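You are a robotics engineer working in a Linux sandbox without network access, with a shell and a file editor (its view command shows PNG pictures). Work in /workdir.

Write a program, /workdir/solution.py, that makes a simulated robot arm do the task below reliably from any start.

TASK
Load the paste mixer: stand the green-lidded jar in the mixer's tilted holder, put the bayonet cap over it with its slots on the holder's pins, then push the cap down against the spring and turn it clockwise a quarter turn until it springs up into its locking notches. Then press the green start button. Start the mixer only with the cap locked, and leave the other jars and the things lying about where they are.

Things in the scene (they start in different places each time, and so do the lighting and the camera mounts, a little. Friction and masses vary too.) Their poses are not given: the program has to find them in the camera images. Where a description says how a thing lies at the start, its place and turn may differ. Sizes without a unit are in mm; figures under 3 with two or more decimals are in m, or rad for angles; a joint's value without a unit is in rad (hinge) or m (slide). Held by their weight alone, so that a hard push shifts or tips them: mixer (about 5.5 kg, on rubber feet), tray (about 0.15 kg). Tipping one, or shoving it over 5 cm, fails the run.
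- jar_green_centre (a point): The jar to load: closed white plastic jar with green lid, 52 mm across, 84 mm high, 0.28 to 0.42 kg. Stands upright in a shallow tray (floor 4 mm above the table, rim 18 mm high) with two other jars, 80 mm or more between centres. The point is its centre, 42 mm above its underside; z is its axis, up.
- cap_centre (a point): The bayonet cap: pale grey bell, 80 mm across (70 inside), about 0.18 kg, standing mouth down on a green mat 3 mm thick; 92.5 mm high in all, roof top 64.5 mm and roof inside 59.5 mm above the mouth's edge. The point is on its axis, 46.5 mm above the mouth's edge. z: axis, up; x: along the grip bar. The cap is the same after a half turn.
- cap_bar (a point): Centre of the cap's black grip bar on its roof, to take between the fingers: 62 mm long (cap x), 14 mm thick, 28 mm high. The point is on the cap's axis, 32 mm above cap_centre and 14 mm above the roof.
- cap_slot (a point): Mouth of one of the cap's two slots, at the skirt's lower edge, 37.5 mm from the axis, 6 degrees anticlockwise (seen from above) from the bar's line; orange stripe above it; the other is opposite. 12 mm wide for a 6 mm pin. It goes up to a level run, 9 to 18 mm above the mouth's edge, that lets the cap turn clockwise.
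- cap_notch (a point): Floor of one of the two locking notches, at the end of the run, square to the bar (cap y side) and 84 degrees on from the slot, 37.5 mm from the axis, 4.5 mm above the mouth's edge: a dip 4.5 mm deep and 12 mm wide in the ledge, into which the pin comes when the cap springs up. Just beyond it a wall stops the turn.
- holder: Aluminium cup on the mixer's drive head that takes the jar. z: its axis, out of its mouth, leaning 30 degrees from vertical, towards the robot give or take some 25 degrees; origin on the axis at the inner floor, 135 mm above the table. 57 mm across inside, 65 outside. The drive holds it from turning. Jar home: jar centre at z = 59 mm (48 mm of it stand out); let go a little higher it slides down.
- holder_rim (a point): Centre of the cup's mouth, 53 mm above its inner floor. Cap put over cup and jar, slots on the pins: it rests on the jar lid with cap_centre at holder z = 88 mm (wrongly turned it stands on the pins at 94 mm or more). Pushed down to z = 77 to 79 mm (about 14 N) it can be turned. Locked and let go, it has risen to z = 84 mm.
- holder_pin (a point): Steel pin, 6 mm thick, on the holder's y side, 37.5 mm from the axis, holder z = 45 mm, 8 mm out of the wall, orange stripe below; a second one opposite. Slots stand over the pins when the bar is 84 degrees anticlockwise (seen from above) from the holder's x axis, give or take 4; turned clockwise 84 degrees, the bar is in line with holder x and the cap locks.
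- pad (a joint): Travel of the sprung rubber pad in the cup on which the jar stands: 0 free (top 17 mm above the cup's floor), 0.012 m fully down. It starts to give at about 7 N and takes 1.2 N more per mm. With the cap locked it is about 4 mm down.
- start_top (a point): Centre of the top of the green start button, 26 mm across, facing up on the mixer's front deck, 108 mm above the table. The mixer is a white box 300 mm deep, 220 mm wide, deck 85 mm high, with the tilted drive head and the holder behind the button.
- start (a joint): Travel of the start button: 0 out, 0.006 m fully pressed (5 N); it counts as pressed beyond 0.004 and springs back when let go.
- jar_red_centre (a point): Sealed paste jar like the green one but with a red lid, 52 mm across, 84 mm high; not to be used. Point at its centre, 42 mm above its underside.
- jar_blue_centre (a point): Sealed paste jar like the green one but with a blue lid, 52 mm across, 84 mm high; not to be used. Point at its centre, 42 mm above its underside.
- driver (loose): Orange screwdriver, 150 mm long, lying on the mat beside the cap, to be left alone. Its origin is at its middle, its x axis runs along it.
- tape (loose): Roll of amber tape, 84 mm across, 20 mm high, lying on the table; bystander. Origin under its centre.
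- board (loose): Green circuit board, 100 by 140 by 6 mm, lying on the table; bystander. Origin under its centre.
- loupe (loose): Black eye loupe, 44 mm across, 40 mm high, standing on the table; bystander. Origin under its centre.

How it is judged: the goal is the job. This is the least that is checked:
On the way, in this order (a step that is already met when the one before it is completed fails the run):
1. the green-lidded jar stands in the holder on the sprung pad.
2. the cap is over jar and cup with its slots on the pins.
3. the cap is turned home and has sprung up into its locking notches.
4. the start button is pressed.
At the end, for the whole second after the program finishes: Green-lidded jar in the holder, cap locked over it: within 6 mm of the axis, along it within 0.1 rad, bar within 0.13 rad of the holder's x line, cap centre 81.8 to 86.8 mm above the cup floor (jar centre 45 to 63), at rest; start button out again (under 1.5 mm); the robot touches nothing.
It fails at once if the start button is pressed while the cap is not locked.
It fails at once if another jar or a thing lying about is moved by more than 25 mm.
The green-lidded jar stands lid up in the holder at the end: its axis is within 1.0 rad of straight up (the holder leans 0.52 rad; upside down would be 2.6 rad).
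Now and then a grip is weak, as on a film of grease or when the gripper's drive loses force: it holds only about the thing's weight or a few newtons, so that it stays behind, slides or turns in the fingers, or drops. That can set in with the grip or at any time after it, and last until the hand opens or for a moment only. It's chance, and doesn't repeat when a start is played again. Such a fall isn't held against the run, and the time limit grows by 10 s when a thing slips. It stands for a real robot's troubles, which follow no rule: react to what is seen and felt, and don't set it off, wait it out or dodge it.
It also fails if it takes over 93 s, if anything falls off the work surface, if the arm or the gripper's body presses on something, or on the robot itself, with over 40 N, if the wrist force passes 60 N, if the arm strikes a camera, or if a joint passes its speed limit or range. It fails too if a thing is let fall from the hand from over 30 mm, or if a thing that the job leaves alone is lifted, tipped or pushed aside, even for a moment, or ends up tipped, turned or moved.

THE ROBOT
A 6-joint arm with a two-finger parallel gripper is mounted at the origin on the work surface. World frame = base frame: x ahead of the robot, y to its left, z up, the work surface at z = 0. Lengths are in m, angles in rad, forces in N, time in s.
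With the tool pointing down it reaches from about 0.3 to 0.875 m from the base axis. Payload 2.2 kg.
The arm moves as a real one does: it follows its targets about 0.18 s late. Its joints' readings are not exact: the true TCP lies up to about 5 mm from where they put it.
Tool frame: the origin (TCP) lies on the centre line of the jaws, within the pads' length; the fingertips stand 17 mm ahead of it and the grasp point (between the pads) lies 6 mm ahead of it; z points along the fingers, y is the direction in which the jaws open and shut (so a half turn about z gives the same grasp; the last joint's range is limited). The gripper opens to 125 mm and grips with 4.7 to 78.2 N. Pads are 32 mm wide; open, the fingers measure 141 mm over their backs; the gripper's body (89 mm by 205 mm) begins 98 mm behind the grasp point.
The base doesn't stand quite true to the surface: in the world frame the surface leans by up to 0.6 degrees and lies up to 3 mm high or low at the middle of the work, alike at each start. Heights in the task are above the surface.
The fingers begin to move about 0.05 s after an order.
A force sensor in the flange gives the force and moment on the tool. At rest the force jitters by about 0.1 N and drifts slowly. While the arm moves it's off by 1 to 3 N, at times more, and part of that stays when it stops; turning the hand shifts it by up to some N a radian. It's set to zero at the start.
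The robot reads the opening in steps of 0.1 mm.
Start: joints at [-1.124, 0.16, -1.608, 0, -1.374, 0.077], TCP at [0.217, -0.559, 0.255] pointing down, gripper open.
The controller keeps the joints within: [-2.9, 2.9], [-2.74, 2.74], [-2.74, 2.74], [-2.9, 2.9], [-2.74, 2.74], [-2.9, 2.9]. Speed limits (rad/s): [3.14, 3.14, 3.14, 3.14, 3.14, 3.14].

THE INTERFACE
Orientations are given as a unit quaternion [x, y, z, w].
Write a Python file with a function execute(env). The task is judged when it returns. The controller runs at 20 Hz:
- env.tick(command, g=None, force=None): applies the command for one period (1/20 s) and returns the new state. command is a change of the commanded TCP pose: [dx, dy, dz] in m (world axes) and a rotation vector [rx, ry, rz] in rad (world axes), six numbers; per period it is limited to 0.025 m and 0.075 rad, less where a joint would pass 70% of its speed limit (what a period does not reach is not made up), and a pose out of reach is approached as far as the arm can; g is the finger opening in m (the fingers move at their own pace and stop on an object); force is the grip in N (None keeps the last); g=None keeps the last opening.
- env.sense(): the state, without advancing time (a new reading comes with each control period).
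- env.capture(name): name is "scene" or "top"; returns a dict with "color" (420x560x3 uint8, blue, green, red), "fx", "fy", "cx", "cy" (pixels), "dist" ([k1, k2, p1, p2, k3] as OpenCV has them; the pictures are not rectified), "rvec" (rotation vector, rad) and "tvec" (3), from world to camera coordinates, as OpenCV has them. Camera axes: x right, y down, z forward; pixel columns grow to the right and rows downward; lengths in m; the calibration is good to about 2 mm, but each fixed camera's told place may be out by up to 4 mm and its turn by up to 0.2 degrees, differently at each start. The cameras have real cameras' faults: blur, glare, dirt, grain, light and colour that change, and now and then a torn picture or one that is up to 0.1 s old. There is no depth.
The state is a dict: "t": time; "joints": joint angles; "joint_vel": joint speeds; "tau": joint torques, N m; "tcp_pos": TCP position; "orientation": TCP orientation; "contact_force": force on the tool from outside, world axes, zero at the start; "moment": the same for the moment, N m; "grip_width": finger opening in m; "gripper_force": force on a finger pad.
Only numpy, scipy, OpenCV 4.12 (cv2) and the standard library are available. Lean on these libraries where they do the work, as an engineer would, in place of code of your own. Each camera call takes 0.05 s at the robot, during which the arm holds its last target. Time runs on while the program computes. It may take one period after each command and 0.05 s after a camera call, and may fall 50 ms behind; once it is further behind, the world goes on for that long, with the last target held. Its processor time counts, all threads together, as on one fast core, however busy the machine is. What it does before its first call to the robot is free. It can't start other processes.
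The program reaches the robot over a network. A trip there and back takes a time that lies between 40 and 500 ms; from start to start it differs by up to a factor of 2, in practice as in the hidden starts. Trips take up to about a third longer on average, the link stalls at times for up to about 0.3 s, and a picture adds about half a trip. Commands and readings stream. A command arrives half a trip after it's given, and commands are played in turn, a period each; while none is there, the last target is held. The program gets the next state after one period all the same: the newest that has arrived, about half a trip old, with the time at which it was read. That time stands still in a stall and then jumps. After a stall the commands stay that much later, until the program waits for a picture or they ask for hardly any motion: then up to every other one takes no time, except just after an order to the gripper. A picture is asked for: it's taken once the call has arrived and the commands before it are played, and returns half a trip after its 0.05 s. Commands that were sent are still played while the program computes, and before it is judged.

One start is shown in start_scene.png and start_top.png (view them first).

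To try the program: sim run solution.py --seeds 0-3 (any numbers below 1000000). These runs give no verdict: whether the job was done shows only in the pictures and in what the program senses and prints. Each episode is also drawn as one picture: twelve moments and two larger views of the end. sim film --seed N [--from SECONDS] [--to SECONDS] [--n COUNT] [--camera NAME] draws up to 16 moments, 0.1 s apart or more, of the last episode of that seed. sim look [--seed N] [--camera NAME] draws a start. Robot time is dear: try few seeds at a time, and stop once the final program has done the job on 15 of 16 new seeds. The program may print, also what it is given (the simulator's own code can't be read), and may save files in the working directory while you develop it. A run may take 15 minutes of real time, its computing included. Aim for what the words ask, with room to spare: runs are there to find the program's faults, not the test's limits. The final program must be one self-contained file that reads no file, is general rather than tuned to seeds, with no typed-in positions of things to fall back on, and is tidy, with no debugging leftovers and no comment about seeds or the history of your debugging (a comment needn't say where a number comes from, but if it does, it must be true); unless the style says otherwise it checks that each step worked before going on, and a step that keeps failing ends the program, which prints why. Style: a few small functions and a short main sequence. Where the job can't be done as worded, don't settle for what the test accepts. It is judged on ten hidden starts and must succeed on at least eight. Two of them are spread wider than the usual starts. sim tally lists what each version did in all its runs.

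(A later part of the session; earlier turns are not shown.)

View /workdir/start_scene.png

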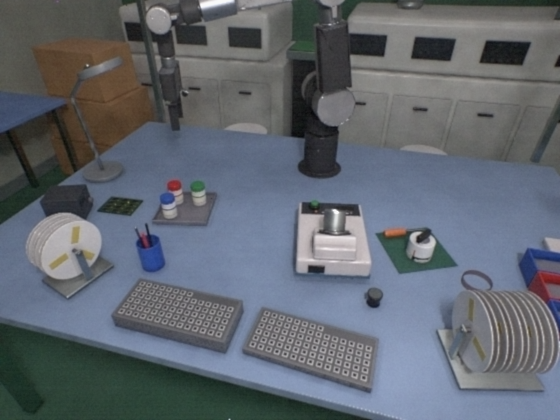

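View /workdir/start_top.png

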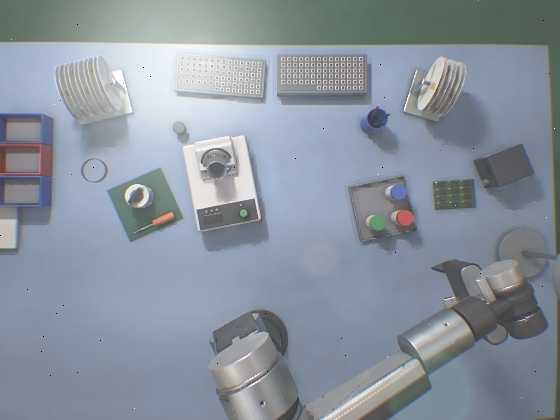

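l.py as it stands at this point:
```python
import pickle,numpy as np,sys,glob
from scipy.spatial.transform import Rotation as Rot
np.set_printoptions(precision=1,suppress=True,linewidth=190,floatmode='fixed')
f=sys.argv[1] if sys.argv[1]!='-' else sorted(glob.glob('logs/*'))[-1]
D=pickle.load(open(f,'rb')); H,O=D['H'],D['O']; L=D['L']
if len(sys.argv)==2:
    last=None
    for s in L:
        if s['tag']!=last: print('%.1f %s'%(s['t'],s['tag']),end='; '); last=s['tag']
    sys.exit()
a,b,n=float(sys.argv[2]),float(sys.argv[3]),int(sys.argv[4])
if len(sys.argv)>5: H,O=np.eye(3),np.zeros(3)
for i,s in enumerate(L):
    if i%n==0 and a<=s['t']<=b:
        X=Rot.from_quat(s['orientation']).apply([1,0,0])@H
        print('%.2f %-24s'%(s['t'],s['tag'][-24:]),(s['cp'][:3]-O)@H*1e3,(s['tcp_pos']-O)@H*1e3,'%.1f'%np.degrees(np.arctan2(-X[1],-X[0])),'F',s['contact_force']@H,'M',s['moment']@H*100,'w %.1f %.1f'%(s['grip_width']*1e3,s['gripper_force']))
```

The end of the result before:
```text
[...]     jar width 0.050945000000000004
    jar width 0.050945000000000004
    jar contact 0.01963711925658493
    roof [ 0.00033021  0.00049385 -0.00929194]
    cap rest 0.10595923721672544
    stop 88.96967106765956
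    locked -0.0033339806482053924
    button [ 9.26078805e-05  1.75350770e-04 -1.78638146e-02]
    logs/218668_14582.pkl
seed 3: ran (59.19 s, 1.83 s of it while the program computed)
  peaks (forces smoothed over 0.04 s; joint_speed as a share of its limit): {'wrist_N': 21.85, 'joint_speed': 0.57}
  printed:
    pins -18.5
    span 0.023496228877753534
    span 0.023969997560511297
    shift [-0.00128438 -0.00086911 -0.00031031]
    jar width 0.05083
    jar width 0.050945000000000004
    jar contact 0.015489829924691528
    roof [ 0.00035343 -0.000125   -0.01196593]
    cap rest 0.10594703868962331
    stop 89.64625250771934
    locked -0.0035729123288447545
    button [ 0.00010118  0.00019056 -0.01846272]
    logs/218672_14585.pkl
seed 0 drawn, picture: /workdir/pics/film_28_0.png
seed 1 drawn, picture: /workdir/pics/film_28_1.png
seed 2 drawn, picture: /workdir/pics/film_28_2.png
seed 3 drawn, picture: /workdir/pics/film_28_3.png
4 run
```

```bash
cd /workdir; python3 l.py logs/218664_14584.pkl 33.5 37 1 w; echo; python3 l.py logs/218547_14580.pkl 6 9 1; python3 l.py logs/218668_14582.pkl;echo;  python3 l.py logs/218668_14582.pkl 39.5 54 2
```

View /workdir/pics/film_28_0.png

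```text
33.51 pick_cap/touch/creep     [ 489.8 -430.1   79.6] [ 490.0 -430.0   84.7] -158.3 F [-8.0 -4.6  0.0] M [-10.0  28.0   8.3] w 30.0 0.0
33.56 pick_cap/touch/creep     [ 489.8 -430.1   78.8] [ 490.0 -429.9   83.9] -158.3 F [-7.5 -5.1 -0.1] M [-11.5  27.2   7.7] w 30.0 0.0
33.60 pick_cap/touch/creep     [ 489.8 -430.1   78.1] [ 489.9 -429.9   83.3] -158.3 F [-7.3 -5.1 -0.3] M [-11.5  27.7   7.4] w 30.0 0.0
33.65 pick_cap/touch/creep     [ 489.8 -430.1   77.3] [ 489.9 -429.9   82.5] -158.3 F [-7.3 -4.9 -0.0] M [-11.3  26.8   8.0] w 30.0 0.0
33.71 pick_cap/touch/creep     [ 489.8 -430.1   76.6] [ 489.9 -429.9   81.7] -158.3 F [-7.5 -4.8  0.0] M [-11.0  26.3   8.0] w 30.0 0.0
33.76 pick_cap/touch/creep     [ 489.8 -430.1   75.8] [ 489.9 -429.9   81.2] -158.3 F [-8.0 -4.1  4.0] M [19.5 38.7  7.3] w 30.0 2.4
33.80 pick_cap/touch/creep     [ 489.8 -430.1   81.2] [ 490.1 -430.1   81.2] -158.3 F [-8.1 -4.0  6.8] M [17.4 35.5  7.0] w 30.0 3.6
33.85 pick_cap/move            [ 489.8 -430.1   81.3] [ 490.2 -430.1   81.1] -158.3 F [-9.0 -3.3  9.8] M [54.7 63.7  7.2] w 30.0 5.0
33.91 pick_cap/move            [ 489.8 -430.1   81.5] [ 490.2 -430.1   81.1] -158.3 F [-9.6 -2.5 13.3] M [82.9 88.5  8.1] w 30.0 6.6
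33.95 pick_cap/move            [ 489.8 -430.1   81.7] [ 490.2 -430.1   81.1] -158.3 F [-10.3  -1.8  15.9] M [102.7 100.7   6.7] w 30.0 7.8
34.00 pick_cap/squeeze         [ 489.8 -430.1   81.7] [ 490.2 -430.1   81.0] -158.3 F [-10.4  -1.6  17.8] M [116.6 110.3   8.3] w 30.0 8.8
34.05 pick_cap/squeeze         [ 489.8 -430.1   81.7] [ 490.2 -430.1   81.0] -158.3 F [-10.6  -1.6  17.0] M [110.5 108.4   9.4] w 30.0 8.4
34.11 pick_cap/squeeze         [ 489.8 -430.1   81.7] [ 490.2 -430.1   81.1] -158.3 F [-10.2  -2.0  13.4] M [87.3 92.8  7.2] w 30.0 6.6
34.16 pick_cap/squeeze         [ 489.8 -430.1   81.7] [ 490.2 -429.9   81.1] -158.3 F [-9.3 -2.2 10.9] M [83.0 67.8  6.4] w 27.8 5.4
34.20 pick_cap/squeeze         [ 489.8 -430.1   81.7] [ 490.3 -429.8   81.1] -158.3 F [-8.7 -2.3  8.7] M [68.7 57.6  6.4] w 24.5 4.5
34.24 pick_cap/squeeze/wait    [ 489.8 -430.1   81.7] [ 490.9 -430.5   81.2] -158.3 F [-6.6 -5.9  5.8] M [-11.7   7.8   1.5] w 20.9 6.5
34.30 pick_cap/squeeze/wait    [ 489.8 -430.1   81.7] [ 490.9 -431.0   81.3] -158.3 F [-6.9 -7.3  4.3] M [-47.9   7.4   5.7] w 15.1 4.0
34.36 pick_cap/squeeze/wait    [ 489.8 -430.1   81.7] [ 490.6 -430.7   81.3] -158.3 F [-7.0 -6.4  6.3] M [-25.9  29.6   6.5] w 13.8 60.3
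34.39 pick_cap/squeeze/wait    [ 489.8 -430.1   81.7] [ 490.7 -430.6   81.3] -158.3 F [-7.5 -5.7  5.3] M [-17.9  32.7   7.6] w 13.8 47.2
34.39 pick_cap/squeeze/wait    [ 489.8 -430.1   81.7] [ 490.7 -430.6   81.3] -158.3 F [-7.5 -5.7  5.3] M [-17.9  32.7   7.6] w 13.8 47.2
34.39 pick_cap/squeeze/wait    [ 489.8 -430.1   81.7] [ 490.7 -430.6   81.3] -158.3 F [-7.5 -5.7  5.3] M [-17.9  32.7   7.6] w 13.8 47.2
34.39 pick_cap/squeeze/wait    [ 489.8 -430.1   81.7] [ 490.7 -430.6   81.3] -158.3 F [-7.5 -5.7  5.3] M [-17.9  32.7   7.6] w 13.8 47.2
34.60 pick_cap/squeeze/wait    [ 489.8 -430.1   81.7] [ 490.6 -430.6   81.3] -158.3 F [-7.0 -6.2  3.7] M [-28.4  12.8   7.8] w 14.0 7.8
34.66 lock_cap/carry/move      [ 489.8 -430.1   83.7] [ 490.5 -430.5   81.3] -158.3 F [-6.9 -5.9  3.3] M [-29.8  10.0   6.6] w 14.0 7.9
34.70 lock_cap/carry/move      [ 489.8 -430.1   87.9] [ 490.4 -430.3   81.3] -158.3 F [-6.8 -5.9  2.9] M [-27.6   8.2   6.7] w 14.0 7.9
34.75 lock_cap/carry/move      [ 489.8 -430.1   94.2] [ 490.2 -430.2   81.3] -158.3 F [-6.7 -5.7  2.8] M [-23.8   7.9   6.9] w 14.0 7.9
34.79 lock_cap/carry/move      [ 489.8 -430.1  102.5] [ 490.1 -430.1   81.3] -158.3 F [-6.7 -5.6  2.2] M [-24.7   8.8   6.3] w 14.0 7.9
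34.86 lock_cap/carry/move      [ 489.8 -430.1  112.9] [ 490.0 -429.9   81.3] -158.3 F [-6.7 -5.5  1.7] M [-24.1   9.7   7.5] w 14.0 7.8
34.90 lock_cap/carry/move      [ 489.8 -430.1  125.4] [ 489.6 -429.6   81.3] -158.3 F [-7.2 -5.5 -0.2] M [-22.5  13.2   8.2] w 14.0 7.5
34.96 lock_cap/carry/move      [ 489.8 -430.1  137.9] [ 488.2 -428.4   81.7] -158.3 F [-7.4 -5.5 -2.5] M [-13.0  23.5   7.0] w 14.0 7.9
35.01 lock_cap/carry/move      [ 489.8 -430.1  150.4] [ 487.1 -427.5   83.6] -158.3 F [-7.6 -5.0 -3.8] M [-19.6  24.4   8.0] w 13.9 8.0
35.06 lock_cap/carry/move      [ 489.8 -430.1  162.9] [ 486.7 -427.2   87.9] -158.3 F [-7.9 -5.1 -4.1] M [-16.2  26.6   8.1] w 13.9 8.0
35.11 lock_cap/carry/move      [ 489.8 -430.1  175.4] [ 487.1 -427.4   95.0] -158.3 F [-7.1 -4.9 -3.2] M [-5.4 30.2  8.7] w 13.9 8.0
35.16 lock_cap/carry/move      [ 489.8 -428.9  187.1] [ 487.9 -428.0  104.5] -158.3 F [-6.9 -5.5 -3.0] M [-5.2 30.3  8.3] w 13.9 8.0
35.21 lock_cap/carry/move      [ 489.8 -425.7  197.3] [ 488.9 -428.8  115.7] -158.3 F [-7.4 -5.1 -0.9] M [-14.5  25.9   9.4] w 6.9 0.0

6.00 feel_cup/move            [ 0.0 -0.0 78.0] [ -1.6  -0.2 114.5] 75.1 F [ 4.9 -7.8  3.9] M [-13.5 -88.3   8.6] w 0.5 0.0
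6.05 feel_cup/settle          [ 0.0 -0.0 78.0] [ -3.2  -0.0 110.9] 75.1 F [ 2.2 -7.6  4.6] M [-11.9 -72.3   8.6] w 0.5 0.0
6.11 feel_cup/settle          [ 0.0 -0.0 78.0] [ -2.5   0.1 102.1] 75.1 F [ 2.1 -9.5  2.7] M [-12.5 -65.1   8.8] w 0.5 0.0
6.16 feel_cup/settle          [ 0.0 -0.0 78.0] [ 1.1  0.2 92.7] 75.0 F [ 3.1 -8.6 -0.8] M [-12.7 -82.1   9.5] w 0.5 0.0
6.21 feel_cup/settle          [ 0.0 -0.0 78.0] [ 4.3  0.3 85.2] 75.0 F [ 4.8 -8.8 -0.2] M [-12.9 -95.2   8.2] w 0.5 0.0
6.25 feel_cup/settle          [ 0.0 -0.0 78.0] [ 5.0  0.3 81.5] 75.0 F [ 4.1 -8.9  0.2] M [-13.2 -89.9   9.0] w 0.5 0.0
6.31 feel_cup/settle          [ 0.0 -0.0 78.0] [ 3.6  0.2 79.2] 75.0 F [ 4.1 -8.3  0.5] M [-12.8 -83.1   8.5] w 0.5 0.0
6.35 feel_cup/settle          [ 0.0 -0.0 78.0] [ 2.2  0.2 78.7] 75.0 F [ 4.3 -8.2  0.8] M [-12.3 -80.5   8.3] w 0.5 0.0
6.41 feel_cup/settle          [ 0.0 -0.0 78.0] [ 0.5  0.2 78.7] 75.0 F [ 3.4 -8.5  1.7] M [-10.7 -76.8  10.7] w 0.5 0.0
6.44 feel_cup/touch/creep     [ 0.0 -0.0 76.5] [-0.1  0.2 78.8] 75.0 F [ 3.5 -8.5  1.2] M [-12.7 -78.6   9.7] w 0.5 0.0
6.51 feel_cup/touch/creep     [-0.0  0.0 75.0] [-0.5  0.1 78.8] 75.0 F [ 3.5 -8.1  1.1] M [-11.7 -80.4   8.8] w 0.5 0.0
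6.55 feel_cup/touch/creep     [-0.0 -0.0 73.5] [-0.6  0.0 78.7] 75.0 F [ 3.7 -8.4  1.2] M [-10.9 -82.7   9.9] w 0.5 0.0
6.61 feel_cup/touch/creep     [ 0.0 -0.0 72.0] [-0.7 -0.0 78.3] 75.0 F [ 3.9 -8.4  1.3] M [-11.7 -83.1  10.4] w 0.5 0.0
6.64 feel_cup/touch/creep     [ 0.0 -0.0 70.5] [-0.9 -0.0 77.9] 75.0 F [ 3.6 -8.2  1.7] M [-11.2 -81.2  10.0] w 0.5 0.0
6.71 feel_cup/touch/creep     [-0.0  0.0 69.0] [-0.8 -0.0 76.3] 75.0 F [ 4.0 -7.8  2.5] M [-12.2 -80.9   9.9] w 0.5 0.0
6.75 feel_cup/touch/creep     [ 0.0 -0.0 67.5] [-0.5 -0.1 75.2] 75.0 F [ 3.4 -8.3  1.6] M [-12.4 -82.4   8.8] w 0.5 0.0
6.81 feel_cup/touch/creep     [ 0.0 -0.0 66.0] [-0.2 -0.1 73.3] 75.0 F [ 3.7 -8.7  1.0] M [-12.0 -81.8   8.4] w 0.5 0.0
6.84 feel_cup/touch/creep     [-0.0  0.0 64.5] [-0.1 -0.1 72.3] 75.0 F [ 4.0 -8.8  0.9] M [-12.6 -81.2  10.0] w 0.5 0.0
6.90 feel_cup/touch/creep     [ 0.0  0.0 63.0] [-0.0 -0.1 70.5] 75.0 F [ 3.7 -8.3  1.2] M [-11.7 -82.0   7.8] w 0.5 0.0
6.95 feel_cup/touch/creep     [ 0.0 -0.0 61.5] [-0.1 -0.0 69.1] 75.0 F [ 4.2 -8.9  6.7] M [-28.2 -88.9   8.7] w 0.5 2.8
7.00 feel_cup/touch/creep     [-0.0  0.0 69.1] [-0.5  0.4 68.1] 75.1 F [ 3.7 -5.4  4.7] M [ 61.0 -99.0  12.8] w 0.5 1.4
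1.5 feel_cup/move; 3.9 feel_cup/settle; 4.7 feel_cup/settle/move; 5.0 feel_cup/settle; 5.3 feel_cup/move; 5.5 feel_cup/settle; 5.9 feel_cup/touch/creep; 6.9 feel_cup/move; 7.1 feel_cup/wait; 7.2 feel_cup/touch/creep; 7.8 feel_cup/move; 8.2 feel_cup/touch/creep; 8.8 feel_cup/move; 9.1 feel_cup/wait; 9.3 feel_cup/touch/creep; 10.0 feel_cup/move; 10.4 feel_cup/touch/creep; 11.5 feel_cup/move; 11.8 feel_cup/touch/creep; 12.6 pick_jar/move; 15.3 pick_jar/settle; 15.8 pick_jar/touch/creep; 16.5 pick_jar/squeeze; 16.8 pick_jar/squeeze/wait; 17.1 pick_jar/release; 17.4 pick_jar/move; 19.2 pick_jar/settle; 19.6 pick_jar/touch/creep; 20.3 pick_jar/squeeze; 20.6 pick_jar/squeeze/wait; 20.9 insert_jar/carry/move; 23.1 insert_jar/carry/settle; 23.6 insert_jar/touch/creep; 26.0 insert_jar/release; 26.3 pick_cap/move; 28.2 pick_cap/settle; 28.7 pick_cap/touch/creep; 29.2 pick_cap/squeeze; 29.6 pick_cap/squeeze/wait; 29.9 pick_cap/release; 30.2 pick_cap/move; 31.7 pick_cap/wait; 31.9 pick_cap/touch/creep; 33.1 pick_cap/move; 33.2 pick_cap/squeeze; 33.5 pick_cap/squeeze/wait; 33.8 lock_cap/carry/move; 35.7 lock_cap/carry/settle; 36.2 lock_cap/touch/creep; 39.1 lock_cap/move; 39.8 lock_cap/wait; 40.1 lock_cap/twist/creep; 45.3 lock_cap/move; 46.1 lock_cap/wait; 46.3 lock_cap/release; 46.5 lock_cap/move; 46.8 lock_cap/settle; 47.1 lock_cap/touch/creep; 47.8 press_start/move; 49.4 press_start/settle; 49.9 press_start/touch/creep; 51.7 press_start/move; 52.0 press_start/settle; 
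39.58 lock_cap/move            [  0.0  -0.0 114.6] [ -1.1   0.3 120.9] 87.9 F [ 5.4 -2.0  5.4] M [ -19.2 -153.9   -2.5] w 13.9 28.1
39.68 lock_cap/move            [  0.0  -0.0 113.5] [ -1.2   0.2 120.7] 87.9 F [ 5.0 -1.8  6.3] M [ -14.7 -144.7   -2.8] w 13.9 28.1
39.77 lock_cap/move            [  0.0   0.0 113.0] [ -1.0   0.1 119.4] 88.0 F [ 3.8 -0.5  8.0] M [  42.2 -113.0   -2.4] w 13.9 27.9
39.88 lock_cap/wait            [  0.0   0.0 113.0] [ -1.0  -0.1 117.6] 88.1 F [3.9 0.1 9.8] M [  65.4 -111.5   -1.1] w 13.9 27.8
39.98 lock_cap/wait            [  0.0   0.0 113.0] [ -1.1  -0.1 116.2] 88.1 F [ 4.3  0.5 11.8] M [  68.3 -121.8   -2.9] w 13.9 27.8
40.08 lock_cap/wait            [  0.0   0.0 113.0] [ -1.1  -0.1 115.1] 88.1 F [ 4.7  0.7 13.4] M [  68.9 -130.6   -2.6] w 13.9 27.9
40.18 lock_cap/twist/creep     [  0.0   0.0 113.0] [ -1.1  -0.1 114.5] 88.1 F [ 4.7  1.2 13.7] M [  71.5 -136.0   -3.3] w 13.9 27.9
40.28 lock_cap/twist/creep     [  0.0   0.0 113.0] [ -1.1  -0.1 114.4] 88.0 F [ 4.6  0.8 13.8] M [  70.1 -139.9    3.1] w 13.9 27.9
40.38 lock_cap/twist/creep     [  0.0   0.0 113.0] [ -1.2  -0.2 114.3] 87.5 F [ 4.4  0.2 14.0] M [  66.7 -140.0    4.9] w 13.9 27.9
40.48 lock_cap/twist/creep     [  0.0   0.0 113.0] [ -1.4  -0.4 114.3] 86.5 F [ 5.1  0.4 14.5] M [  60.9 -134.1    4.9] w 13.9 27.9
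40.58 lock_cap/twist/creep     [  0.0   0.0 113.0] [ -1.5  -0.6 114.4] 85.4 F [ 4.6  0.2 13.8] M [  55.0 -130.1    6.1] w 13.9 27.9
40.68 lock_cap/twist/creep     [  0.0   0.0 113.0] [ -1.6  -0.6 114.4] 84.3 F [ 4.0 -0.5 14.0] M [  50.9 -127.9    5.4] w 13.9 27.9
40.78 lock_cap/twist/creep     [  0.0   0.0 113.0] [ -1.7  -0.7 114.4] 83.2 F [ 3.6 -0.6 13.8] M [  47.3 -123.0    5.1] w 13.9 27.9
40.88 lock_cap/twist/creep     [  0.0   0.0 113.0] [ -1.8  -0.8 114.4] 82.0 F [ 3.7 -0.5 13.8] M [  46.4 -122.3    5.6] w 13.9 27.9
40.98 lock_cap/twist/creep     [  0.0   0.0 113.0] [ -1.9  -0.8 114.4] 80.9 F [ 3.6 -0.7 13.8] M [  44.0 -119.0    6.1] w 13.9 27.9
41.08 lock_cap/twist/creep     [  0.0   0.0 113.0] [ -2.0  -0.9 114.5] 79.7 F [ 3.5 -0.5 13.5] M [  44.2 -116.6    5.6] w 13.9 27.9
41.18 lock_cap/twist/creep     [  0.0   0.0 113.0] [ -2.0  -0.9 114.5] 78.6 F [ 3.8 -0.6 14.0] M [  42.6 -117.0    4.2] w 13.9 27.9
41.28 lock_cap/twist/creep     [  0.0   0.0 113.0] [ -2.0  -0.9 114.5] 77.5 F [ 3.7 -0.4 13.9] M [  41.2 -118.3    5.8] w 13.9 27.9
41.38 lock_cap/twist/creep     [  0.0   0.0 113.0] [ -2.0  -0.9 114.5] 76.7 F [ 3.9 -0.7 13.9] M [  38.2 -120.6    4.8] w 13.9 27.9
41.48 lock_cap/twist/creep     [  0.0   0.0 113.0] [ -1.9  -0.9 114.5] 75.2 F [ 4.0 -1.2 13.4] M [  36.6 -123.7    7.5] w 13.9 27.9
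41.58 lock_cap/twist/creep     [  0.0   0.0 113.0] [ -1.9  -0.9 114.4] 72.4 F [ 3.4 -0.2 13.7] M [  37.5 -127.5    6.4] w 13.9 27.8
41.67 lock_cap/twist/creep     [  0.0   0.0 113.0] [ -1.8  -0.9 114.4] 69.0 F [ 3.7 -0.2 13.9] M [  40.3 -131.0    5.1] w 13.9 27.8
41.77 lock_cap/twist/creep     [  0.0   0.0 113.0] [ -1.8  -0.9 114.4] 65.3 F [ 4.2 -1.0 13.6] M [  42.1 -130.6    5.7] w 13.9 27.8
41.88 lock_cap/twist/creep     [  0.0   0.0 113.0] [ -1.9  -0.9 114.5] 61.0 F [ 4.0 -0.4 13.7] M [  42.4 -124.9    5.0] w 13.9 27.8
41.98 lock_cap/twist/creep     [  0.0   0.0 113.0] [ -1.9  -0.9 114.4] 57.1 F [ 3.4 -0.8 14.1] M [  42.1 -123.1    4.6] w 13.9 27.8
42.08 lock_cap/twist/creep     [  0.0   0.0 113.0] [ -1.9  -0.9 114.5] 53.4 F [ 4.1 -1.2 14.5] M [  40.7 -128.4    4.5] w 13.9 27.7
42.18 lock_cap/twist/creep     [  0.0   0.0 113.0] [ -1.8  -0.9 114.4] 49.0 F [ 3.0 -1.3 13.7] M [  36.0 -137.3    5.5] w 13.9 27.7
42.28 lock_cap/twist/creep     [  0.0   0.0 113.0] [ -1.7  -0.8 114.4] 45.0 F [ 2.4 -0.7 14.9] M [  39.2 -138.5    4.9] w 13.9 27.7
42.38 lock_cap/twist/creep     [  0.0   0.0 113.0] [ -1.7  -0.8 114.4] 41.4 F [ 2.3 -0.1 13.7] M [  43.8 -138.8    5.6] w 13.9 27.7
42.48 lock_cap/twist/creep     [  0.0   0.0 113.0] [ -1.8  -0.8 114.4] 37.0 F [ 3.0 -0.3 13.8] M [  42.8 -135.0    3.5] w 13.9 27.6
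42.58 lock_cap/twist/creep     [  0.0   0.0 113.0] [ -1.9  -0.8 114.4] 33.0 F [ 2.6 -0.7 13.8] M [  42.3 -131.3    3.9] w 13.9 27.7
42.68 lock_cap/twist/creep     [  0.0   0.0 113.0] [ -1.9  -0.8 114.4] 29.0 F [ 2.7  0.2 13.8] M [  38.6 -135.6    5.0] w 13.9 27.6
42.78 lock_cap/twist/creep     [  0.0   0.0 113.0] [ -1.8  -0.8 114.4] 25.0 F [ 3.1 -0.9 14.1] M [  35.2 -145.9    4.4] w 13.9 27.6
42.88 lock_cap/twist/creep     [  0.0   0.0 113.0] [ -1.7  -0.8 114.4] 21.0 F [ 2.0 -0.8 13.7] M [  35.9 -151.8    4.6] w 13.9 27.6
42.98 lock_cap/twist/creep     [  0.0   0.0 113.0] [ -1.7  -0.8 114.4] 17.6 F [ 2.4 -0.3 13.9] M [  36.2 -149.8    3.4] w 13.9 27.6
43.08 lock_cap/twist/creep     [  0.0   0.0 113.0] [ -1.7  -0.8 114.4] 15.6 F [ 2.8 -0.4 14.1] M [  36.9 -146.3    3.2] w 13.9 27.6
43.18 lock_cap/twist/creep     [  0.0   0.0 113.0] [ -1.8  -0.8 114.4] 14.6 F [ 2.2 -0.1 14.0] M [  36.1 -145.8    4.9] w 13.9 27.6
43.28 lock_cap/twist/creep     [  0.0   0.0 113.0] [ -1.8  -0.8 114.4] 13.8 F [ 2.4 -0.1 14.1] M [  38.1 -144.1    3.9] w 13.9 27.6
43.38 lock_cap/twist/creep     [  0.0   0.0 113.0] [ -1.8  -0.8 114.4] 13.0 F [ 2.2 -0.3 13.6] M [  38.5 -142.6    4.2] w 13.9 27.6
43.48 lock_cap/twist/creep     [  0.0   0.0 113.0] [ -1.8  -0.8 114.4] 12.2 F [ 1.8 -0.6 13.9] M [  39.4 -140.8    4.2] w 13.9 27.6
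43.58 lock_cap/twist/creep     [  0.0   0.0 113.0] [ -1.8  -0.8 114.4] 11.4 F [ 2.1 -0.2 14.1] M [  38.3 -139.3    3.9] w 13.9 27.6
43.68 lock_cap/twist/creep     [  0.0   0.0 113.0] [ -1.8  -0.8 114.4] 10.5 F [ 2.3 -0.6 14.2] M [  39.7 -138.7    5.4] w 13.9 27.6
43.78 lock_cap/twist/creep     [  0.0   0.0 113.0] [ -1.9  -0.8 114.4] 9.6 F [ 1.7 -0.4 13.9] M [  39.5 -137.1    5.2] w 13.9 27.6
43.80 lock_cap/twist/creep     [  0.0   0.0 113.0] [ -1.9  -0.8 114.4] 9.5 F [ 1.8 -0.7 13.9] M [  38.8 -137.6    5.0] w 13.9 27.6
43.80 lock_cap/twist/creep     [  0.0   0.0 113.0] [ -1.9  -0.8 114.4] 9.5 F [ 1.8 -0.7 13.9] M [  38.8 -137.6    5.0] w 13.9 27.6
44.08 lock_cap/twist/creep     [  0.0   0.0 113.0] [ -1.9  -0.8 114.4] 7.6 F [ 1.9 -0.1 13.5] M [  37.3 -133.6    5.1] w 13.9 27.6
44.18 lock_cap/twist/creep     [  0.0   0.0 113.0] [ -1.9  -0.8 114.4] 7.1 F [ 2.0  0.1 13.6] M [  38.0 -134.3    4.9] w 13.9 27.6
44.28 lock_cap/twist/creep     [  0.0   0.0 113.0] [ -1.9  -0.8 114.5] 6.6 F [ 1.9 -0.4 13.9] M [  37.1 -134.5    4.2] w 13.9 27.6
44.38 lock_cap/twist/creep     [  0.0   0.0 113.0] [ -1.9  -0.8 114.4] 6.0 F [ 2.1 -0.3 14.0] M [  37.5 -134.8    4.2] w 13.9 27.6
44.48 lock_cap/twist/creep     [  0.0   0.0 113.0] [ -1.9  -0.8 114.4] 5.2 F [ 2.3 -0.2 14.0] M [  35.5 -136.8    4.0] w 13.9 27.6
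44.58 lock_cap/twist/creep     [  0.0   0.0 113.0] [ -1.8  -0.8 114.4] 4.4 F [ 2.6 -0.1 14.0] M [  35.4 -140.5    4.9] w 13.9 27.6
44.67 lock_cap/twist/creep     [  0.0   0.0 113.0] [ -1.8  -0.8 114.4] 3.5 F [ 2.4 -0.5 13.9] M [  35.5 -144.0    6.9] w 13.9 27.6
44.77 lock_cap/twist/creep     [  0.0   0.0 113.0] [ -1.7  -0.8 114.4] 2.7 F [ 2.4 -0.3 14.3] M [  28.0 -158.6   13.5] w 13.9 27.6
44.88 lock_cap/twist/creep     [  0.0   0.0 113.0] [ -1.4  -0.7 114.3] 1.9 F [ 4.1 -0.8 15.1] M [  20.6 -185.5   18.1] w 13.9 27.5
44.97 lock_cap/twist/creep     [  0.0   0.0 113.0] [ -1.0  -0.7 114.2] 1.1 F [ 4.5 -0.3 15.2] M [  12.9 -199.3   19.8] w 13.9 27.5
45.08 lock_cap/twist/creep     [  0.0   0.0 113.0] [ -0.6  -0.6 114.0] 0.1 F [ 4.9 -1.0 15.4] M [   3.9 -232.5   24.3] w 13.9 27.3
45.18 lock_cap/twist/creep     [  0.0   0.0 113.0] [ -0.3  -0.5 113.9] -0.6 F [ 5.6 -0.8 15.8] M [   3.3 -241.2   37.3] w 13.9 26.9
45.27 lock_cap/twist/creep     [  0.0   0.0 113.0] [ -0.3  -0.5 113.9] -1.2 F [ 5.9 -0.7 16.2] M [  11.5 -239.0   62.9] w 13.9 26.6
45.38 lock_cap/move            [  0.0   0.0 113.0] [ -0.3  -0.4 113.9] -1.9 F [ 5.6 -1.0 15.9] M [  16.3 -238.9   82.3] w 14.0 27.3
45.48 lock_cap/move            [  0.0   0.0 113.0] [ -0.3  -0.5 113.9] -1.5 F [ 6.0 -0.9 16.0] M [  15.2 -236.4   61.4] w 14.0 26.4
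45.49 lock_cap/move            [  0.0   0.0 113.0] [ -0.3  -0.4 113.9] -1.4 F [ 5.8 -0.8 15.9] M [  13.5 -235.2   53.7] w 13.9 26.4
45.67 lock_cap/move            [  0.0   0.0 113.3] [ -0.5  -0.6 113.9] 0.5 F [ 4.6 -0.8 14.3] M [  -0.4 -213.6   -1.5] w 13.9 26.8
45.78 lock_cap/move            [  0.0   0.0 115.0] [ -0.8  -0.8 114.0] 1.6 F [ 4.0 -1.2 14.4] M [  -7.4 -190.5   -4.1] w 13.9 26.9
45.88 lock_cap/move            [  0.0   0.0 117.0] [ -1.0  -0.9 114.1] 2.4 F [ 3.4 -1.6 14.3] M [ -11.7 -179.2   -6.1] w 13.9 26.9
45.98 lock_cap/move            [  0.0   0.0 118.6] [ -1.1  -0.9 114.1] 2.8 F [ 3.3 -1.8 14.0] M [ -16.0 -174.0   -7.0] w 13.9 26.9
46.08 lock_cap/wait            [  0.0  -0.0 119.0] [ -1.2  -0.9 114.9] 2.9 F [ 3.6 -2.5 12.9] M [ -36.9 -184.9   -6.1] w 13.9 26.9
46.18 lock_cap/wait            [  0.0  -0.0 119.0] [ -1.2  -0.8 116.5] 3.0 F [ 3.0 -3.0 11.1] M [ -47.8 -173.4   -8.0] w 13.9 26.9
46.28 lock_cap/release         [  0.0  -0.0 119.0] [ -1.2  -0.8 117.7] 3.0 F [ 3.3 -2.8  9.2] M [ -49.2 -165.0   -6.9] w 13.9 26.9
46.38 lock_cap/release         [  0.0  -0.0 119.0] [ -1.7  -0.4 118.3] 3.0 F [ 2.2 -1.5  8.9] M [   2.5 -111.8   -5.1] w 18.3 4.2
46.48 lock_cap/release         [  0.0  -0.0 119.0] [ -1.8  -0.4 118.6] 3.0 F [ 0.9 -1.5  8.5] M [  4.4 -83.7  -4.5] w 28.4 4.1
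46.58 lock_cap/move            [  0.0   0.0 121.5] [ -1.8  -0.3 118.6] 3.0 F [ 1.0 -1.1  8.0] M [ 11.3 -82.8  -5.0] w 29.8 4.0
46.67 lock_cap/move            [  0.0   0.0 125.3] [ -1.8  -0.2 118.9] 3.0 F [ 1.0 -1.6  7.4] M [ -6.2 -80.4  -4.9] w 29.9 3.8
46.77 lock_cap/settle          [  0.0  -0.0 126.0] [ -0.6   0.4 120.0] 3.1 F [ 1.2 -1.3  0.0] M [  0.4 -83.6  -1.5] w 30.0 0.0
46.88 lock_cap/settle          [  0.0  -0.0 126.0] [ -0.3   0.3 123.1] 3.0 F [ 0.3 -1.3  0.7] M [ -4.0 -76.4  -2.2] w 30.0 0.0
46.98 lock_cap/settle          [  0.0  -0.0 126.0] [  0.2   0.2 124.4] 3.1 F [ 0.8 -1.3  0.2] M [ -1.6 -83.8  -3.0] w 30.0 0.0
47.08 lock_cap/touch/creep     [  0.0  -0.0 125.2] [  0.3   0.1 125.1] 3.1 F [ 0.5 -1.5  0.3] M [ -3.7 -78.9  -2.2] w 30.0 0.0
47.17 lock_cap/touch/creep     [  0.0  -0.0 123.7] [  0.6   0.1 125.2] 3.1 F [ 1.5 -1.5 -0.1] M [ -1.7 -82.6  -2.8] w 30.0 0.0
47.28 lock_cap/touch/creep     [  0.0   0.0 122.2] [  0.5   0.1 125.2] 3.1 F [ 1.0 -1.3  0.3] M [ -2.1 -80.3  -3.5] w 30.0 0.0
47.38 lock_cap/touch/creep     [  0.0   0.0 120.7] [  1.0  -0.1 124.2] 3.1 F [ 1.1 -0.9  0.5] M [  0.4 -83.2  -3.0] w 30.0 0.0
47.48 lock_cap/touch/creep     [  0.0  -0.0 119.2] [  1.0  -1.0 122.8] 3.1 F [ 0.9 -1.5  1.1] M [ -2.7 -81.0  -2.1] w 30.0 0.0
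47.58 lock_cap/touch/creep     [  0.0   0.0 117.7] [  1.1  -1.0 121.0] 3.1 F [ 1.2 -1.4  1.1] M [ -1.3 -83.0  -2.4] w 30.0 0.0
47.67 lock_cap/touch/creep     [  0.0   0.0 116.2] [  0.6  -0.8 119.6] 3.1 F [ 1.6 -1.4  3.5] M [-13.7 -82.0  -1.3] w 30.0 1.5
47.77 press_start/move         [  0.0  -0.0 123.0] [  0.2  -0.8 118.8] 3.1 F [ 3.7 -2.0  9.1] M [ -20.2 -151.5    0.3] w 30.0 4.0
47.88 press_start/move         [  0.0  -0.0 139.6] [  0.1  -0.8 118.6] 3.1 F [ 3.4 -2.7  8.6] M [ -25.8 -152.9    1.0] w 30.0 4.0
47.98 press_start/move         [  0.0   0.0 159.6] [  0.9   1.5 122.6] 3.0 F [ 0.9 -0.1 -2.2] M [ 11.3 -76.9  -1.2] w 30.0 0.0
48.08 press_start/move         [  0.0   0.0 171.2] [  1.3   1.7 135.0] 3.0 F [ 0.7 -1.1 -2.2] M [ -2.6 -87.3  -2.9] w 30.0 0.0
48.18 press_start/move         [  1.7   1.1 172.7] [ -1.7   0.3 154.5] 3.0 F [ 0.5 -1.3  1.0] M [ -5.0 -78.5  -2.9] w 30.0 0.0
48.28 press_start/move         [ 10.0   6.4 176.0] [ -2.3  -0.4 166.4] 3.0 F [ 0.5 -1.5  1.7] M [ -6.1 -74.4  -1.9] w 24.0 0.0
48.38 press_start/move         [ 25.0  15.9 181.9] [  2.6   1.0 170.5] 3.0 F [ 0.5 -2.4  0.7] M [ -3.4 -80.3  -3.0] w 5.4 0.0
48.48 press_start/move         [ 45.0  28.6 189.8] [ 12.0   6.1 175.1] 2.8 F [ 0.3 -2.7  0.1] M [ -8.4 -71.0  -2.7] w 0.6 0.0
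48.58 press_start/move         [ 64.8  41.0 196.9] [ 23.5  14.5 180.2] 2.4 F [-0.1 -2.0 -0.4] M [ -6.0 -61.2  -2.6] w 0.5 0.0
48.67 press_start/move         [ 82.5  49.8 195.6] [ 39.6  26.3 186.7] 1.7 F [ 2.0 -3.6  0.0] M [ -3.3 -46.3  -4.1] w 0.5 0.0
48.75 press_start/move         [ 97.7  54.3 184.6] [ 52.4  35.0 191.0] 1.1 F [-0.1 -2.2 -0.1] M [  1.3 -35.3  -0.9] w 0.5 0.0
48.88 press_start/move         [110.6  55.0 164.5] [ 73.2  46.2 191.4] 0.5 F [-0.0 -0.7  0.7] M [  2.2 -19.5   0.6] w 0.5 0.0
48.98 press_start/move         [123.1  55.0 142.8] [ 88.6  51.1 183.0] 0.2 F [ 1.2 -1.0  0.9] M [  4.4 -16.3   0.3] w 0.5 0.0
49.07 press_start/move         [135.6  55.0 121.2] [101.7  53.0 169.5] 0.1 F [ 1.0 -1.5  1.9] M [ 0.8 -5.3 -0.6] w 0.5 0.0
49.17 press_start/move         [145.6  55.0 103.8] [117.8  53.7 148.2] 0.1 F [ 0.7 -2.5  1.6] M [-0.3 -6.1 -1.3] w 0.5 0.0
49.27 press_start/move         [151.5  55.0  93.7] [130.6  53.9 128.1] 0.1 F [ 0.2 -2.0  0.2] M [-1.8 -1.2 -2.9] w 0.5 0.0
49.38 press_start/move         [153.2  55.0  90.7] [142.0  54.2 110.8] 0.1 F [ 0.7 -1.6 -0.6] M [-2.9 -2.3 -3.1] w 0.5 0.0
49.48 press_start/settle       [153.2  55.0  90.7] [149.9  54.5  98.5] 0.1 F [ 1.9 -1.1 -1.7] M [-1.9 -3.3 -2.0] w 0.5 0.0
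49.58 press_start/settle       [153.2  55.0  90.7] [152.0  54.5  93.7] 0.1 F [ 0.2 -1.6 -0.3] M [-1.5 -2.3 -2.7] w 0.5 0.0
49.67 press_start/settle       [153.2  55.0  90.7] [151.7  54.3  92.2] 0.1 F [ 0.6 -1.8  0.1] M [-2.6 -1.6 -3.5] w 0.5 0.0
49.77 press_start/settle       [153.2  55.0  90.7] [151.8  54.4  91.6] 0.1 F [ 0.6 -1.8  0.2] M [-2.5 -2.2 -1.9] w 0.5 0.0
49.88 press_start/touch/creep  [153.5  55.0  90.2] [152.3  54.6  91.2] 0.0 F [ 0.5 -1.7  0.4] M [-1.9 -2.1 -2.0] w 0.5 0.0
49.98 press_start/touch/creep  [154.1  55.0  89.2] [152.6  54.6  91.0] 0.0 F [ 0.5 -1.5  0.5] M [-1.8 -2.5 -2.1] w 0.5 0.0
50.08 press_start/touch/creep  [154.7  55.0  88.1] [153.0  54.7  90.3] 0.0 F [ 0.6 -1.4  0.1] M [-3.1 -1.8 -3.1] w 0.5 0.0
50.17 press_start/touch/creep  [155.3  55.0  87.1] [153.7  54.8  89.4] 0.0 F [ 0.6 -1.5  0.0] M [-1.9 -2.7 -1.9] w 0.5 0.0
50.28 press_start/touch/creep  [155.9  55.0  86.1] [154.5  54.8  88.3] 0.0 F [ 0.3 -1.6  0.4] M [-2.7 -2.5 -1.0] w 0.5 0.0
50.38 press_start/touch/creep  [156.5  55.0  85.0] [155.1  54.8  87.4] 0.0 F [ 0.4 -1.7  0.7] M [-1.7 -1.5 -1.5] w 0.5 0.0
50.48 press_start/touch/creep  [157.1  55.0  84.0] [155.7  54.8  86.2] 0.0 F [ 0.4 -1.6  0.3] M [-1.5 -2.3 -2.9] w 0.5 0.0
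50.58 press_start/touch/creep  [157.7  55.0  82.9] [156.3  54.8  85.2] 0.0 F [ 0.2 -1.5  0.2] M [-1.9 -2.1 -0.8] w 0.5 0.0
50.68 press_start/touch/creep  [158.3  55.0  81.9] [156.9  54.8  84.2] 0.0 F [ 0.4 -1.4 -0.0] M [-1.7 -1.6 -1.9] w 0.5 0.0
50.78 press_start/touch/creep  [158.9  55.0  80.9] [157.5  54.8  83.1] 0.0 F [ 0.3 -1.8  0.2] M [-2.3 -2.1 -3.0] w 0.5 0.0
50.88 press_start/touch/creep  [159.5  55.0  79.8] [158.1  54.8  82.1] 0.0 F [ 0.6 -1.6  0.1] M [-2.1 -2.4 -2.3] w 0.5 0.0
50.98 press_start/touch/creep  [160.1  55.0  78.8] [158.7  54.8  81.0] 0.0 F [ 0.3 -1.8  0.2] M [-1.4 -1.5 -2.2] w 0.5 0.0
51.08 press_start/touch/creep  [160.7  55.0  77.7] [159.1  54.8  80.3] 0.0 F [ 0.0 -1.7  2.1] M [ -0.8 -17.3  -1.7] w 0.5 0.8
51.17 press_start/touch/creep  [161.3  55.0  76.7] [159.7  54.8  79.4] 0.0 F [ 0.1 -1.7  2.5] M [ -2.8 -20.5  -2.3] w 0.5 1.1
51.28 press_start/touch/creep  [161.9  55.0  75.7] [160.3  54.8  78.2] 0.0 F [-0.0 -1.7  3.2] M [ -2.5 -27.3  -2.6] w 0.5 1.5
51.38 press_start/touch/creep  [162.5  55.0  74.6] [160.9  54.8  77.2] 0.0 F [-0.3 -1.4  3.9] M [ -0.8 -33.4   0.3] w 0.5 1.8
51.48 press_start/touch/creep  [163.1  55.0  73.6] [161.5  54.8  76.2] 0.0 F [-0.9 -1.2  4.9] M [  2.2 -36.0   1.8] w 0.5 2.2
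51.58 press_start/touch/creep  [163.7  55.0  72.5] [162.0  54.8  75.3] 0.0 F [-1.8 -1.5  9.1] M [  1.5 -71.8   1.6] w 0.5 4.3
51.67 press_start/touch/creep  [162.1  55.0  75.3] [162.1  54.8  75.2] 0.0 F [-3.4 -1.1 15.2] M [   3.5 -114.0    2.8] w 0.5 7.3
51.77 press_start/move         [152.1  55.0  92.6] [162.0  54.8  75.1] 0.0 F [-4.2 -1.0 19.0] M [   5.0 -146.7    2.9] w 0.5 9.2
51.88 press_start/move         [134.1  55.0 123.7] [161.8  54.8  75.8] 0.0 F [-1.8 -3.0  1.0] M [-28.1  54.6 -17.5] w 0.5 2.2
51.98 press_start/move         [128.2  55.0 134.0] [156.7  56.0  91.6] -0.0 F [ 2.7 -1.7 -0.2] M [  1.8 -18.3   2.0] w 0.5 0.0
52.08 press_start/settle       [128.2  55.0 134.0] [140.4  54.6 112.7] 0.0 F [-2.5 -0.6  1.6] M [-5.3  2.4 -3.2] w 0.5 0.0
52.18 press_start/settle       [128.2  55.0 134.0] [131.5  54.0 125.4] 0.0 F [-0.7 -2.4  1.2] M [-1.8  0.9 -2.7] w 0.5 0.0
52.27 press_start/settle       [128.2  55.0 134.0] [131.2  54.7 129.8] 0.0 F [ 0.8 -1.6 -0.7] M [-2.8 -4.9 -1.5] w 0.5 0.0
52.38 press_start/settle       [128.2  55.0 134.0] [130.9  55.0 131.7] 0.0 F [ 1.0 -1.6 -0.6] M [-3.5 -2.2 -2.5] w 0.5 0.0
52.48 press_start/settle       [128.2  55.0 134.0] [130.1  54.9 132.5] 0.0 F [ 1.0 -1.6 -0.3] M [-3.1 -1.5 -3.0] w 0.5 0.0
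52.58 press_start/settle       [128.2  55.0 134.0] [129.4  54.8 133.2] 0.0 F [ 1.2 -1.6 -0.4] M [-2.3 -2.0 -3.2] w 0.5 0.0
```

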